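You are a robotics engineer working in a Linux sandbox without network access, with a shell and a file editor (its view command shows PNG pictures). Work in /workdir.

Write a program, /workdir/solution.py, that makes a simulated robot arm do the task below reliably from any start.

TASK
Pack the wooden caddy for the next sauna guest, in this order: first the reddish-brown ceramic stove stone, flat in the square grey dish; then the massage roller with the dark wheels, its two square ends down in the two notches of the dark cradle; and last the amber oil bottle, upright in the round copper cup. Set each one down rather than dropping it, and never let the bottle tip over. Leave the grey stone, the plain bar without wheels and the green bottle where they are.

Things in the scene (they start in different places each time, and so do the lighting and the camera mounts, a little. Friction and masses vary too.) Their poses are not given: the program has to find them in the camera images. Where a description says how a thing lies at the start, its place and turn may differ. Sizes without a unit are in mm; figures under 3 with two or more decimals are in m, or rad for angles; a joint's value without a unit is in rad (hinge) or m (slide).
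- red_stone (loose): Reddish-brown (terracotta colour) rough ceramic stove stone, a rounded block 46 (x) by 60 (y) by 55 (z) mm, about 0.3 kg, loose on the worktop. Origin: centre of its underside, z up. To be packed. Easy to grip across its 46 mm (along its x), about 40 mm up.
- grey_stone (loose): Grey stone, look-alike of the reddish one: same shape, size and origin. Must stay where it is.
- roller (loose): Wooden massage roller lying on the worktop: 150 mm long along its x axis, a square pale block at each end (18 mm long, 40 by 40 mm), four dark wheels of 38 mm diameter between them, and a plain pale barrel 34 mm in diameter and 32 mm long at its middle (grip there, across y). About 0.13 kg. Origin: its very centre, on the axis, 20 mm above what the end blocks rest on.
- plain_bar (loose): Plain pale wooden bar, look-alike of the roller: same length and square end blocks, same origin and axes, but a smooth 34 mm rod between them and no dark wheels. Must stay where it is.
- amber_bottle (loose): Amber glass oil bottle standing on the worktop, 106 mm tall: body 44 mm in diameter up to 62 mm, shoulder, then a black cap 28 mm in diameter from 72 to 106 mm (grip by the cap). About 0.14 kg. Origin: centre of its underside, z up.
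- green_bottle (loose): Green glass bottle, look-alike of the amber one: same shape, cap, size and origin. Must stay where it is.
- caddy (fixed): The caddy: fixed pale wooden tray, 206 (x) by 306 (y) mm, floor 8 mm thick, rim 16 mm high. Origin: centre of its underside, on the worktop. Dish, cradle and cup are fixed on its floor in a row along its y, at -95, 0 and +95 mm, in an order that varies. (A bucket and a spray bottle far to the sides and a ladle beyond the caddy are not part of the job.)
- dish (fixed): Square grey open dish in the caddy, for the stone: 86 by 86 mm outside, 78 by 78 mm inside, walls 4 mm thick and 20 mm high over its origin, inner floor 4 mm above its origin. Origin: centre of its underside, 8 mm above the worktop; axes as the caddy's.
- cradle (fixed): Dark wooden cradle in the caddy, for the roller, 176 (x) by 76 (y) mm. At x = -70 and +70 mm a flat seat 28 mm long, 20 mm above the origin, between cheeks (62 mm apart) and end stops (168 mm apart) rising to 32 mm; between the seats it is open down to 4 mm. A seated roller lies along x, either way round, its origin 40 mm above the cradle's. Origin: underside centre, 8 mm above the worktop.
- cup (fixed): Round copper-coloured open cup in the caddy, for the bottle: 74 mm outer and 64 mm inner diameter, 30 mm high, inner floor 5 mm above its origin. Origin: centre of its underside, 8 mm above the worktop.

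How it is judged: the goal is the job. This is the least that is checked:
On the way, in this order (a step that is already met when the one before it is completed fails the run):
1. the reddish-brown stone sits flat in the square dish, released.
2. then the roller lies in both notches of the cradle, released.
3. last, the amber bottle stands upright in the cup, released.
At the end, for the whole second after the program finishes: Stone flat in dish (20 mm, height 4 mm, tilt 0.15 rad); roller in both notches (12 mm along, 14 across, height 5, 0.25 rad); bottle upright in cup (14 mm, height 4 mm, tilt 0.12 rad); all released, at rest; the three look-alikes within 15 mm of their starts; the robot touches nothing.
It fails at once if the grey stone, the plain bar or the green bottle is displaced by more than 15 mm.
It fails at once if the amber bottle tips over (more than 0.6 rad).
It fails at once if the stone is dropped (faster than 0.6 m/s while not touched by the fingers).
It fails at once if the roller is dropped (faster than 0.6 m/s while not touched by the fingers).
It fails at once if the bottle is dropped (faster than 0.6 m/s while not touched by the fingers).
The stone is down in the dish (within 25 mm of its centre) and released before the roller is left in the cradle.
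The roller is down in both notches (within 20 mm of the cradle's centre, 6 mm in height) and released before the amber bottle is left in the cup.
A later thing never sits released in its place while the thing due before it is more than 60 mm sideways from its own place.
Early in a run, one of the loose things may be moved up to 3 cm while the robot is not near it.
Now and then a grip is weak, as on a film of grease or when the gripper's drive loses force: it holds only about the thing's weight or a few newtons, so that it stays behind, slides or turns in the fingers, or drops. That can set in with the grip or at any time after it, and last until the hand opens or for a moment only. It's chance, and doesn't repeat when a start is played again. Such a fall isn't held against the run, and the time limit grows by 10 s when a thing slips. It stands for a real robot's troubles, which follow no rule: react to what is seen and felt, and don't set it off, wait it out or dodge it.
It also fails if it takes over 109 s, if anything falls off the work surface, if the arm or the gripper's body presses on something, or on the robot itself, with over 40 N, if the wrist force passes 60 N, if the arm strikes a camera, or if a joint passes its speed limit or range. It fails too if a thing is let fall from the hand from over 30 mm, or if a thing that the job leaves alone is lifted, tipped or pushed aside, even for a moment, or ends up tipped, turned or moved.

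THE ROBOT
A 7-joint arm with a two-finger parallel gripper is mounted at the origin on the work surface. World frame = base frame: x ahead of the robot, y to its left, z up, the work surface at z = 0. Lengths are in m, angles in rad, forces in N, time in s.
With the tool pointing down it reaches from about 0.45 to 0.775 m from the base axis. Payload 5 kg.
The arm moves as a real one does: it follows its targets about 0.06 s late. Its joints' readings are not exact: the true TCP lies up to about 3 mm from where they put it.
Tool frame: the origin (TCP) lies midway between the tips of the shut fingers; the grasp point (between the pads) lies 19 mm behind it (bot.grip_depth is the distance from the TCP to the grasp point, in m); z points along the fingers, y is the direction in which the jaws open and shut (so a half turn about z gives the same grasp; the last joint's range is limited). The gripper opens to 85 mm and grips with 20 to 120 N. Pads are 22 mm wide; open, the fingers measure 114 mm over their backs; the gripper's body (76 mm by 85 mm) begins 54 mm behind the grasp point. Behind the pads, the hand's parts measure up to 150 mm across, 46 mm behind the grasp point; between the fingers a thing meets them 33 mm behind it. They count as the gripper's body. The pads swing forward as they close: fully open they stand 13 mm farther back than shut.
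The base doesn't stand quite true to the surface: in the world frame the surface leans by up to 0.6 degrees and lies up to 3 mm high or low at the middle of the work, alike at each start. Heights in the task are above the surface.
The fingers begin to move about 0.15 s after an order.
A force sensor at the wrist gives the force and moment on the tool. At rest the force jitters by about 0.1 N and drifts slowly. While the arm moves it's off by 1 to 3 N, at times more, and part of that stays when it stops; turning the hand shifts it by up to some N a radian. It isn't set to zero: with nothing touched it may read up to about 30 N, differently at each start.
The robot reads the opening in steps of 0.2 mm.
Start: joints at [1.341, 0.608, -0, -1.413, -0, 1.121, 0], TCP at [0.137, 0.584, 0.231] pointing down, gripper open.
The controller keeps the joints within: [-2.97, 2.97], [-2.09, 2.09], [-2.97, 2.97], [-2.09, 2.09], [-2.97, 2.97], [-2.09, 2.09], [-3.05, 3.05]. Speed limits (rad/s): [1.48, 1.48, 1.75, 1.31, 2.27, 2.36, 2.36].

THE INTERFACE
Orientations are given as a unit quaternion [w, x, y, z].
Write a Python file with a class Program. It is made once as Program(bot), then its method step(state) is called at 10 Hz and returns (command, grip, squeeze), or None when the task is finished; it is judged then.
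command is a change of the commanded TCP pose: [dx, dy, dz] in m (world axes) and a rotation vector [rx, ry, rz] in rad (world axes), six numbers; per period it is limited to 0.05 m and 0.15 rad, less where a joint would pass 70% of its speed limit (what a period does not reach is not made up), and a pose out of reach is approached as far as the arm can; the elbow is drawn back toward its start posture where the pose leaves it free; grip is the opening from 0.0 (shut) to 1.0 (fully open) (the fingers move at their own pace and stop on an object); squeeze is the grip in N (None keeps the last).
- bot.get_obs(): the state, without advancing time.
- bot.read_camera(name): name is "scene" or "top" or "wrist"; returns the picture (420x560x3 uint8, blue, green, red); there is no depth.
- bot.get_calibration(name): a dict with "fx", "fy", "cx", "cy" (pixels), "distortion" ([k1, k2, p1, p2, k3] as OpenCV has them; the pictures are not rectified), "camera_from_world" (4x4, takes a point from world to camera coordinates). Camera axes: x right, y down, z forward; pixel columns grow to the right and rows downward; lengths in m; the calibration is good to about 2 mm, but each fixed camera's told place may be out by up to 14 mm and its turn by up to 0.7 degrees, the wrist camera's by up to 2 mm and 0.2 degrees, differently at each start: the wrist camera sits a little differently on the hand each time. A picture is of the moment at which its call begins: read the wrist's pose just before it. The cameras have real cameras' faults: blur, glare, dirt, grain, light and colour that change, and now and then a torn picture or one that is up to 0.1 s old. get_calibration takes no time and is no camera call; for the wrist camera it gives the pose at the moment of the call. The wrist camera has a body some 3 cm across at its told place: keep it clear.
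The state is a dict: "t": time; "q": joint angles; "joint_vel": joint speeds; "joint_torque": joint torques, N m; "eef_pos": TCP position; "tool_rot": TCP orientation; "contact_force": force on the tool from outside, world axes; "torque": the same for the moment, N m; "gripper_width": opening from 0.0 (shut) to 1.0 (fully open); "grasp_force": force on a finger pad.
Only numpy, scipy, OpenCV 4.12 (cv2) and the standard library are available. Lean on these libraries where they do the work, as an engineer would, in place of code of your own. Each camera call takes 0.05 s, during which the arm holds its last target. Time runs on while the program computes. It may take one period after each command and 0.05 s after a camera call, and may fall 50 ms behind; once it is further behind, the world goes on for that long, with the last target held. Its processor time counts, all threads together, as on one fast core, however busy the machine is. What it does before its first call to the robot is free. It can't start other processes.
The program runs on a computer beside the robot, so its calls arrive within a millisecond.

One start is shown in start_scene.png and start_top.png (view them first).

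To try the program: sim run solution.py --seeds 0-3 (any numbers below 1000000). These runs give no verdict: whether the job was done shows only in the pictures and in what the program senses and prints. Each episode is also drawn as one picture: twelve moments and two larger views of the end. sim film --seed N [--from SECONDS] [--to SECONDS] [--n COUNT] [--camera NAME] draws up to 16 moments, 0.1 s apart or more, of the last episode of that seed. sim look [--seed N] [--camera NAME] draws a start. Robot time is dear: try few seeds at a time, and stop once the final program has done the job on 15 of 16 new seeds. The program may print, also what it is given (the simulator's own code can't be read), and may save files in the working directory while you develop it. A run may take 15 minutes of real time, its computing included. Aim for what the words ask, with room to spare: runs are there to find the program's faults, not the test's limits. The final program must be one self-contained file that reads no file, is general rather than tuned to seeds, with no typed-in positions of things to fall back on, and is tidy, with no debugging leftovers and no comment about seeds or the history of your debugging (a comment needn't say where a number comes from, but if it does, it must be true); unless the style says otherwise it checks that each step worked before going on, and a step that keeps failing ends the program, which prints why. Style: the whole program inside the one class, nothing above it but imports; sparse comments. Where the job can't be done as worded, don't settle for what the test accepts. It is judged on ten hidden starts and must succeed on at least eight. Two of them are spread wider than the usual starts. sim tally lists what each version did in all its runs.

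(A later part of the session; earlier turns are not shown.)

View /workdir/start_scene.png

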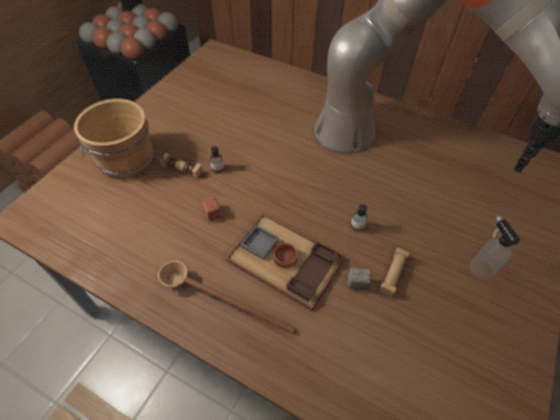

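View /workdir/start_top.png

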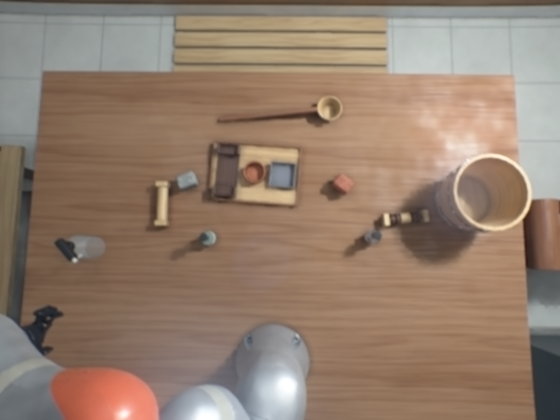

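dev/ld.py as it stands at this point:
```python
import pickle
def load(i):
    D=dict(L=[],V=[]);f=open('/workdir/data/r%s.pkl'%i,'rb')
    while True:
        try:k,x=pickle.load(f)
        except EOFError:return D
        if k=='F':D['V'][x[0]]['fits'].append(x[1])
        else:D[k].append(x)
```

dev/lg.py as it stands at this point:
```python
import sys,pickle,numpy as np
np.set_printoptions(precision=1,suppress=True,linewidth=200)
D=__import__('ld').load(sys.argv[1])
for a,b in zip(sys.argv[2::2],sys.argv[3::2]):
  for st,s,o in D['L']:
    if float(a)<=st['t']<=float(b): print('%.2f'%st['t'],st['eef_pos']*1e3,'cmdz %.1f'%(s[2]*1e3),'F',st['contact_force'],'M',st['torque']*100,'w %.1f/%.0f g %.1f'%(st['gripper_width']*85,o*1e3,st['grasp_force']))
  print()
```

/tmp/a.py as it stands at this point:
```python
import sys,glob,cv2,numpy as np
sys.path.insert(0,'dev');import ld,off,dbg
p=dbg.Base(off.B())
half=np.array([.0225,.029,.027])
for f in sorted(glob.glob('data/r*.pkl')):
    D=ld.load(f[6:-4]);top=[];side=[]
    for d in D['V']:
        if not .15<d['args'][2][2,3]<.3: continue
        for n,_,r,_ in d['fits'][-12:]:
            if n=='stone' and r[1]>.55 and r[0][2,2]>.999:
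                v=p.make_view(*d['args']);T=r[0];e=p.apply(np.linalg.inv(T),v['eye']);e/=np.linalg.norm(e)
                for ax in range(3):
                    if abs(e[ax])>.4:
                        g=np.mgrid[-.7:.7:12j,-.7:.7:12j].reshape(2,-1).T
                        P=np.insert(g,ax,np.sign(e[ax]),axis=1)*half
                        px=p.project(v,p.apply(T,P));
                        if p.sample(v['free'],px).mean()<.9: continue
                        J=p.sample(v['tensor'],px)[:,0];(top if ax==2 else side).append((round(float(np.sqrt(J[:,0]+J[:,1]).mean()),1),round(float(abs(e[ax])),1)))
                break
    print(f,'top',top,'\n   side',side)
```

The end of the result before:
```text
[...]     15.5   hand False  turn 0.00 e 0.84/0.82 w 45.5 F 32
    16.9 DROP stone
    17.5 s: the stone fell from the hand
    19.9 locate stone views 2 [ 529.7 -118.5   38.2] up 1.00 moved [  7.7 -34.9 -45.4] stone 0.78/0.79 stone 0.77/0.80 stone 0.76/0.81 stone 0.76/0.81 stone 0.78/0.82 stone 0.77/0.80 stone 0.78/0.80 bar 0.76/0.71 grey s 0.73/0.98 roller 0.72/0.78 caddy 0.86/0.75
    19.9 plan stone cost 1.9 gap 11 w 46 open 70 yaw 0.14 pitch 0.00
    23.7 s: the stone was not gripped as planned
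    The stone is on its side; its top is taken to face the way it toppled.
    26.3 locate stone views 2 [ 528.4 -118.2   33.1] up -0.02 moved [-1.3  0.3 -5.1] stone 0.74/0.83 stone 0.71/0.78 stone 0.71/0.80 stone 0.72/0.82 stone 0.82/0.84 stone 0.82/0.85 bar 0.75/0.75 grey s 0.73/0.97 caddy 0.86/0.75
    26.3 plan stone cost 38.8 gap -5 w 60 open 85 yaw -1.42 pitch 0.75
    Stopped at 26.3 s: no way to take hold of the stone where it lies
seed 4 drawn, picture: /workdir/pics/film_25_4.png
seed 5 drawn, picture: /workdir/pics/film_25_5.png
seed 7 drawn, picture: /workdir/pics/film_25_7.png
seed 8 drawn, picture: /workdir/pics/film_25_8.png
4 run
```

```bash
cd /workdir; cat > dev/pk.py <<'E'
import sys,numpy as np;sys.path.insert(0,'dev');import ld
D=ld.load(sys.argv[1]);f0=D['L'][0][0]['contact_force']
print([(round(s['t'],1),round(float(np.linalg.norm(s['contact_force']-f0)))) for s,_,_ in D['L'] if np.linalg.norm(s['contact_force']-f0)>15]);print([(i,round(d['t'],1)) for i,d in enumerate(D['V'])])
E
for i in 220643838 220644100 220644035; do python3 dev/pk.py $i; done; python3 dev/lg.py 220643838 26.5 28.2 34.8 36; python3 dev/lg.py 220644100 21.9 22.3 27.9 28.5 36.8 38.7 62.8 63.6; python3 - <<'E'
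import sys,cv2,numpy as np;sys.path.insert(0,'dev');import ld
O=[]
for r,ts in (('220643838',(19.5,27.7,31.8,39.1,72.5)),('220644100',(18.8,24,30.3,37.2,41.6,48.9,59)),('220644035',(19,25.5,26.3))):
    V=ld.load(r)['V']
    for t in ts:
        d=min(V,key=lambda d:abs(d['t']-t));o=cv2.resize(d['args'][0][70:330,150:410],None,fx=1.6,fy=1.6,interpolation=cv2.INTER_CUBIC);cv2.putText(o,r[-3:]+' %.1f'%d['t'],(5,20),0,.7,(255,255,255),2);O.append(o)
cv2.imwrite('z.png',np.vstack([np.hstack(O[i:i+5]) for i in (0,5,10)]))
E
```

View /workdir/z.png

```text
[(27.5, 66), (27.6, 57), (27.7, 57), (28.0, 41), (28.1, 50), (28.2, 59), (28.3, 50), (28.4, 28)]
[(0, 1.6), (1, 2.8), (2, 4.0), (3, 5.3), (4, 6.6), (5, 7.8), (6, 11.8), (7, 14.9), (8, 15.7), (9, 19.3), (10, 20.6), (11, 27.7), (12, 28.6), (13, 31.8), (14, 39.1), (15, 41.0), (16, 44.2), (17, 45.1), (18, 48.8), (19, 49.6), (20, 51.0), (21, 51.8), (22, 54.9), (23, 55.8), (24, 57.0), (25, 61.7), (26, 63.1), (27, 65.7), (28, 66.5), (29, 69.8), (30, 70.7), (31, 71.8), (32, 72.6)]
[(22.2, 49), (37.0, 48), (37.1, 38), (37.2, 38), (37.4, 26), (37.5, 27)]
[(0, 1.6), (1, 2.8), (2, 4.0), (3, 5.3), (4, 6.6), (5, 7.8), (6, 11.9), (7, 14.8), (8, 15.7), (9, 18.7), (10, 19.6), (11, 23.9), (12, 24.7), (13, 30.3), (14, 31.1), (15, 37.2), (16, 38.0), (17, 38.7), (18, 41.6), (19, 48.9), (20, 50.3), (21, 53.6), (22, 54.5), (23, 58.8), (24, 59.7), (25, 65.7), (26, 66.5), (27, 72.6), (28, 73.5), (29, 79.5), (30, 80.4), (31, 86.3), (32, 87.1)]
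[]
[(0, 1.6), (1, 2.8), (2, 4.0), (3, 5.3), (4, 6.6), (5, 7.8), (6, 11.6), (7, 14.7), (8, 15.5), (9, 19.1), (10, 19.9), (11, 25.4), (12, 26.3)]
26.54 [550.  205.6  48.7] cmdz 46.1 F [-10.6  -0.9  -3. ] M [ 57.6  18.6 -25.5] w 71.4/71 g 0.0
26.64 [550.  205.6  43.1] cmdz 40.6 F [-10.4  -0.8  -2.9] M [ 59.   20.4 -24.7] w 71.4/71 g 0.0
26.74 [550.  205.6  37.6] cmdz 35.0 F [-10.1  -0.4  -3.1] M [ 58.3  19.6 -24.3] w 71.4/71 g 0.0
26.84 [550.  205.6  32. ] cmdz 29.5 F [-10.3  -0.7  -3.1] M [ 58.4  19.2 -23.5] w 71.4/71 g 0.0
26.94 [550.  205.6  26.5] cmdz 23.9 F [-10.7  -0.6  -3.2] M [ 59.5  19.6 -24.8] w 71.4/71 g 0.0
27.04 [549.9 205.6  22.3] cmdz 21.1 F [-10.6  -0.6  -3.1] M [ 59.2  19.5 -25.8] w 71.4/71 g 0.0
27.14 [549.9 205.6  21. ] cmdz 21.1 F [-10.5  -0.3  -2.7] M [ 57.3  18.9 -25.1] w 71.4/71 g 0.0
27.24 [550.  205.6  21.1] cmdz 21.1 F [-10.3  -0.6  -2.6] M [ 58.   19.4 -25.1] w 71.4/71 g 0.0
27.34 [550.  205.6  21.1] cmdz 21.1 F [-10.1  -0.7  -2.6] M [ 57.7  18.3 -23.4] w 71.4/0 g 0.0
27.44 [550.  205.6  21.1] cmdz 21.1 F [-10.3  -0.6  -2.5] M [ 57.2  17.9 -24.1] w 65.7/0 g 0.0
27.54 [548.8 205.9  21.4] cmdz 21.1 F [-55.1  20.6  40.6] M [  28.   995.9 -503.5] w 51.8/0 g 22.9
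27.64 [547.5 206.4  21.8] cmdz 21.1 F [-49.8  14.6  35.6] M [ -20.2  900.2 -440.3] w 49.2/0 g 24.7
27.74 [547.5 206.3  21.8] cmdz 21.1 F [-49.7  14.7  35.4] M [ -22.1  893.9 -438.4] w 49.2/0 g 24.7
27.99 [547.5 206.4  22.3] cmdz 22.8 F [-47.   11.5  11. ] M [ 161.   754.1 -396.1] w 48.9/0 g 28.2
28.09 [547.5 206.4  23.4] cmdz 26.1 F [-37.9   7.  -44.5] M [ 590.8  393.1 -283.1] w 48.4/0 g 36.2
28.19 [547.5 206.3  25.6] cmdz 29.5 F [-31.3   5.  -57.7] M [ 652.5  257.4 -194.4] w 48.0/0 g 38.2

34.89 [565.7 207.3  56.1] cmdz 56.0 F [-10.1  -1.1  -6.1] M [-138.    37.3   17.7] w 46.6/0 g 32.3
34.99 [565.7 207.3  55.7] cmdz 55.6 F [-10.2  -1.1  -6. ] M [-136.8   38.9   17.7] w 46.6/0 g 32.3
35.09 [565.7 207.3  55.2] cmdz 55.2 F [-10.1  -1.1  -5.9] M [-136.1   37.4   17.1] w 46.6/0 g 32.3
35.19 [565.7 207.3  54.9] cmdz 54.8 F [-10.4  -1.1  -5.9] M [-136.5   38.2   16.2] w 46.6/0 g 32.3
35.29 [565.7 207.3  54.5] cmdz 54.4 F [-10.3  -1.5  -4.7] M [-122.7   37.8   15.9] w 46.6/0 g 32.4
35.39 [565.8 207.4  54.2] cmdz 54.0 F [-10.3  -2.5  -1.8] M [-85.5  36.3  12.9] w 46.6/0 g 32.3
35.49 [565.8 207.4  54.1] cmdz 54.2 F [-10.2  -1.9  -2.8] M [-92.5  36.8  14.1] w 46.6/0 g 32.2
35.59 [565.8 207.4  54.2] cmdz 54.2 F [-10.2  -1.7  -3.7] M [-98.7  35.6  12.6] w 46.6/65 g 32.3
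35.69 [565.7 207.4  54.2] cmdz 54.2 F [-10.6  -1.3  -3.7] M [-99.4  35.4  18.2] w 52.5/65 g 0.0
35.79 [565.7 207.4  54.2] cmdz 54.2 F [-10.4  -1.1  -3.7] M [-98.6  36.9  18. ] w 64.9/65 g 0.0
35.89 [565.7 207.4  55.7] cmdz 57.2 F [-10.1  -0.8  -3.7] M [-98.6  36.7  18.9] w 65.3/65 g 0.0
35.99 [565.6 207.4  60.3] cmdz 63.2 F [-10.1  -1.6  -3.7] M [-100.    35.6   18.1] w 65.3/65 g 0.0

21.98 [542.2   3.4  63.1] cmdz 60.5 F [ 2.6 -8.3  0.7] M [-18.7  -5.7 -10.9] w 60.0/60 g 0.0
22.08 [542.2   3.5  57.5] cmdz 55.0 F [ 2.1 -9.   1.2] M [-19.3  -6.6 -11.8] w 60.0/60 g 0.0
22.18 [542.5   3.2  52.3] cmdz 49.4 F [ -4.7 -16.3  48.4] M [-335.   126.8  -31.5] w 60.0/60 g 24.3
22.28 [541.9   3.4  57.2] cmdz 64.4 F [  2.5 -10.   -0.5] M [-18.4  -6.1 -11.6] w 60.0/60 g 0.0

27.97 [543.9   2.2  24.5] cmdz 24.5 F [ 2.7 -9.2  0.9] M [-20.7  -6.5 -10.4] w 62.5/0 g 0.0
28.07 [543.9   2.2  24.5] cmdz 24.5 F [  3.3 -10.5   2.4] M [-36.3 -14.3 -12.4] w 56.6/0 g 0.3
28.17 [543.9   2.2  24.6] cmdz 24.5 F [ 1.  -9.   7.6] M [-10.3  20.6 -11.1] w 54.5/0 g 30.3
28.27 [543.9   2.2  24.6] cmdz 24.5 F [ 1.1 -9.2  7.7] M [-12.   21.4 -11.4] w 54.5/0 g 30.3
28.37 [543.9   2.2  24.6] cmdz 24.5 F [ 0.9 -9.1  7.6] M [-12.3  20.1 -11.7] w 54.5/70 g 30.3
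28.47 [543.9   2.2  24.5] cmdz 24.5 F [ 2.  -9.3  1.2] M [-19.7  -5.  -12.2] w 60.3/70 g 0.0

36.86 [545.3   4.   21.1] cmdz 21.1 F [ 2.  -8.6  1.3] M [37.  -6.7 -2.7] w 79.5/0 g 0.0
36.96 [544.8   3.9  21.1] cmdz 21.1 F [-30.2   9.5  30.6] M [  92.4  738.4 -387.2] w 66.0/0 g 17.9
37.06 [543.6   4.   21.2] cmdz 21.1 F [-24.    3.3  25.6] M [  27.6  531.3 -290.4] w 64.2/0 g 25.9
37.16 [543.6   4.   21.2] cmdz 21.1 F [-23.8   3.3  25.8] M [  28.1  530.1 -291.6] w 64.2/0 g 26.0
37.41 [543.5   4.1  21.8] cmdz 22.7 F [-21.9   0.4   0.8] M [ 202.   438.8 -258.7] w 63.7/0 g 31.2
37.51 [543.4   4.   23.6] cmdz 26.1 F [-16.1  -7.2 -19.3] M [ 242.6  264.  -174.7] w 63.4/0 g 36.0
37.61 [544.1   3.9  27.2] cmdz 29.4 F [ 2.1 -9.2 -1.8] M [62.6 -7.6 -1.3] w 63.3/0 g 32.0
37.71 [545.3   4.   30.2] cmdz 31.1 F [ 2.3 -8.6 -1.7] M [ 66.  -10.8  -1.7] w 63.3/0 g 32.0
37.81 [545.3   4.   31. ] cmdz 31.1 F [ 2.  -8.3 -2.1] M [64.9 -6.  -2.7] w 63.3/0 g 32.0
37.91 [545.3   4.   31. ] cmdz 31.1 F [ 1.9 -8.5 -2. ] M [66.5 -8.1 -3.3] w 63.3/0 g 32.0
38.01 [545.3   4.   31. ] cmdz 31.1 F [ 2.  -8.7 -2.1] M [66.  -8.4 -1.5] w 63.3/0 g 32.0
38.26 [545.2   4.   34.2] cmdz 37.2 F [ 2.  -8.  -2.4] M [66.7 -7.6 -2.1] w 63.3/0 g 32.1
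38.36 [545.2   4.   43.6] cmdz 49.4 F [ 2.1 -8.4 -1.4] M [65.8 -7.  -4.1] w 63.3/0 g 32.1
38.46 [544.5   4.6  52.6] cmdz 55.5 F [ 2.3 -8.6 -1.3] M [ 61.7 -10.4  -0.6] w 60.2/0 g 37.7
38.56 [543.8   4.2  55.8] cmdz 55.5 F [ 1.9 -9.2 -1.3] M [56.6 -5.8 -2.8] w 60.2/0 g 37.7
38.66 [543.6   4.4  55.5] cmdz 55.5 F [ 2.4 -8.2 -2. ] M [61.  -6.6 -2.2] w 60.2/0 g 37.7

62.86 [554.7  27.9  43.9] cmdz 44.0 F [ 2.1 -9.2  0.8] M [-20.1  -7.1 -12.2] w 64.0/64 g 0.0
62.96 [554.8  27.9  44. ] cmdz 44.0 F [ 2.  -9.4  1.2] M [-21.4  -5.5 -13.2] w 64.0/64 g 0.0
63.06 [554.8  27.9  44. ] cmdz 44.0 F [ 2.  -9.3  1. ] M [-21.3  -4.4 -12.5] w 64.0/0 g 0.0
63.16 [554.8  27.9  44. ] cmdz 44.0 F [ 2.  -9.3  1.1] M [-21.8  -6.7 -11.6] w 58.2/0 g 0.0
63.26 [554.8  27.9  44. ] cmdz 44.0 F [ 1.9 -9.3  1.6] M [-18.6   0.8 -12.3] w 46.7/0 g 28.0
63.36 [554.8  27.9  44. ] cmdz 44.0 F [ 2.1 -9.3  1.7] M [-21.2  -1.3 -12.8] w 46.7/0 g 28.0
63.46 [554.8  27.9  44. ] cmdz 44.0 F [ 1.9 -9.4  1.8] M [-19.8  -1.  -12.7] w 46.7/63 g 28.0
63.56 [554.8  27.9  44. ] cmdz 44.0 F [ 2.2 -9.3  1.2] M [-21.3  -6.7 -12.9] w 52.6/63 g 0.0
```

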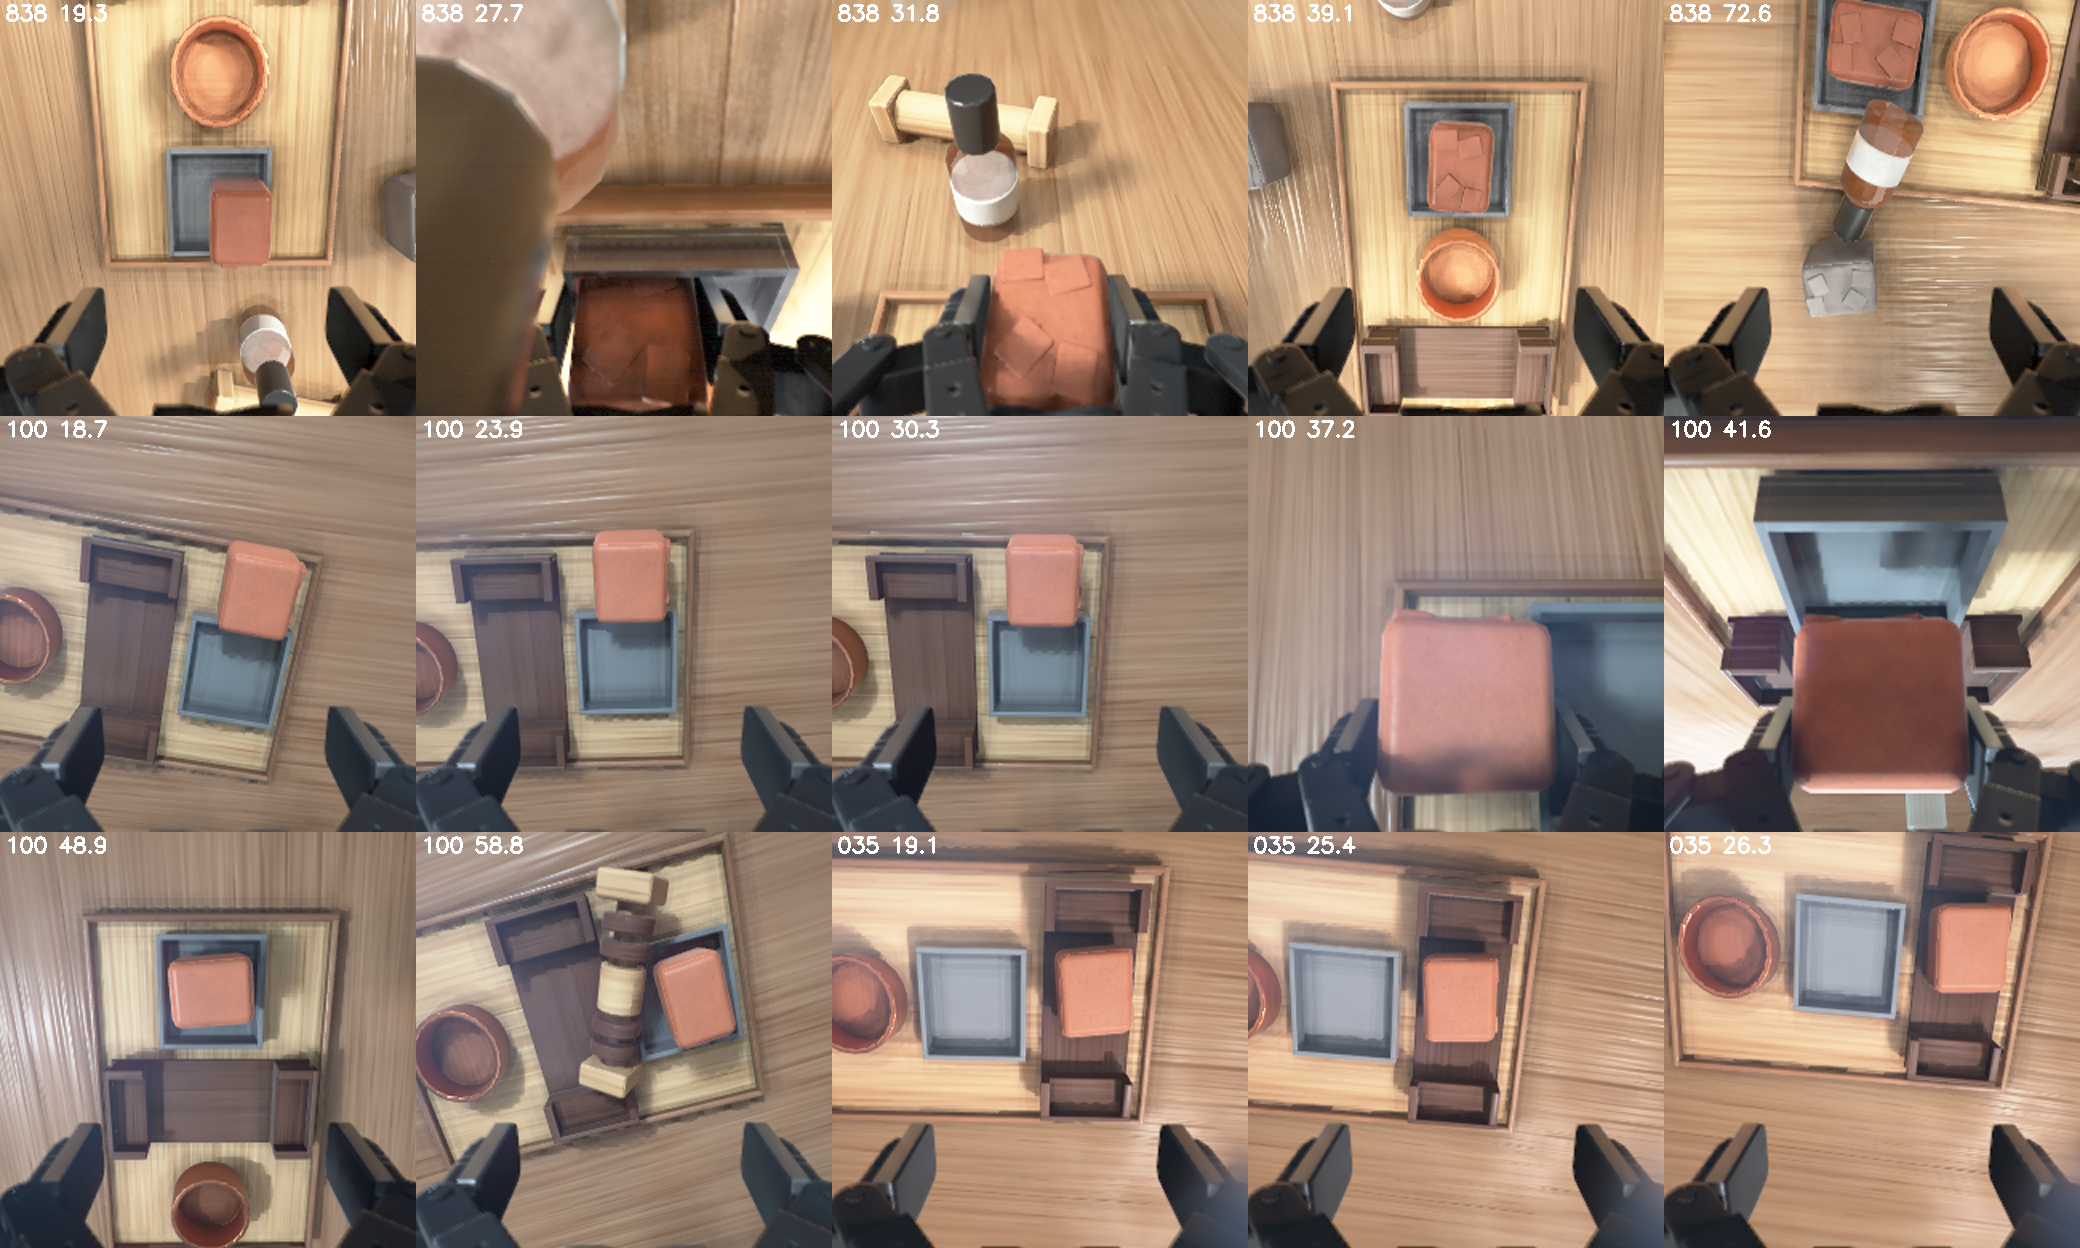

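```bash
cd /workdir; cat > /tmp/a.py <<'E'
import sys,glob,cv2,numpy as np
sys.path.insert(0,'dev');import ld,off,dbg
p=dbg.Base(off.B());O=[]
for f in sorted(glob.glob('data/r*.pkl')):
    D=ld.load(f[6:-4])
    for d in D['V']:
        if not .15<d['args'][2][2,3]<.3 or d['t']>14: continue
        n,_,r,_=d['fits'][0]
        v=p.make_view(*d['args']);H=v['P']@r[0]@np.array([[.0002,0,-.03],[0,-.0002,.035],[0,0,.0285],[0,0,1]])
        o=cv2.warpPerspective(d['args'][0],H,(300,350),flags=cv2.INTER_CUBIC|cv2.WARP_INVERSE_MAP)[...,2].astype(float)
        O.append(o-cv2.GaussianBlur(o,(0,0),10));break
ref=O[0];S=0
for o in O:
    c=lambda a:np.abs(a[50:300,60:240])-np.abs(a[50:300,60:240]).mean()
    if (c(o[::-1,::-1])*c(ref)).sum()>(c(o)*c(ref)).sum(): o=o[::-1,::-1]
    g=np.hypot(*np.gradient(o));S=S+g/g[50:300,60:240].mean()
S=cv2.resize(np.clip(S/len(O)*80,0,255).astype(np.uint8),None,fx=2,fy=2)
d=min(ld.load('220643838')['V'],key=lambda d:abs(d['t']-39.1));v=p.make_view(*d['args']);T=[f for f in d['fits'] if f[0]=='stone'][1][2][0]
H=v['P']@T@np.array([[.0001,0,-.03],[0,-.0001,.035],[0,0,.0285],[0,0,1]])
o=cv2.warpPerspective(d['args'][0],H,(600,700),flags=cv2.INTER_CUBIC|cv2.WARP_INVERSE_MAP)[...,2]
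d=min(ld.load('220643838')['V'],key=lambda d:abs(d['t']-31.8));v=p.make_view(*d['args']);T=d['fits'][-1][2][0]
H=v['P']@T@np.array([[.0001,0,-.03],[0,-.0001,.035],[0,0,.0285],[0,0,1]])
o2=cv2.warpPerspective(d['args'][0],H,(600,700),flags=cv2.INTER_CUBIC|cv2.WARP_INVERSE_MAP)[...,2]
cv2.imwrite('z.png',np.hstack([S,cv2.normalize(o,None,0,255,cv2.NORM_MINMAX),o2]))
E
python3 /tmp/a.py
```

View /workdir/z.png

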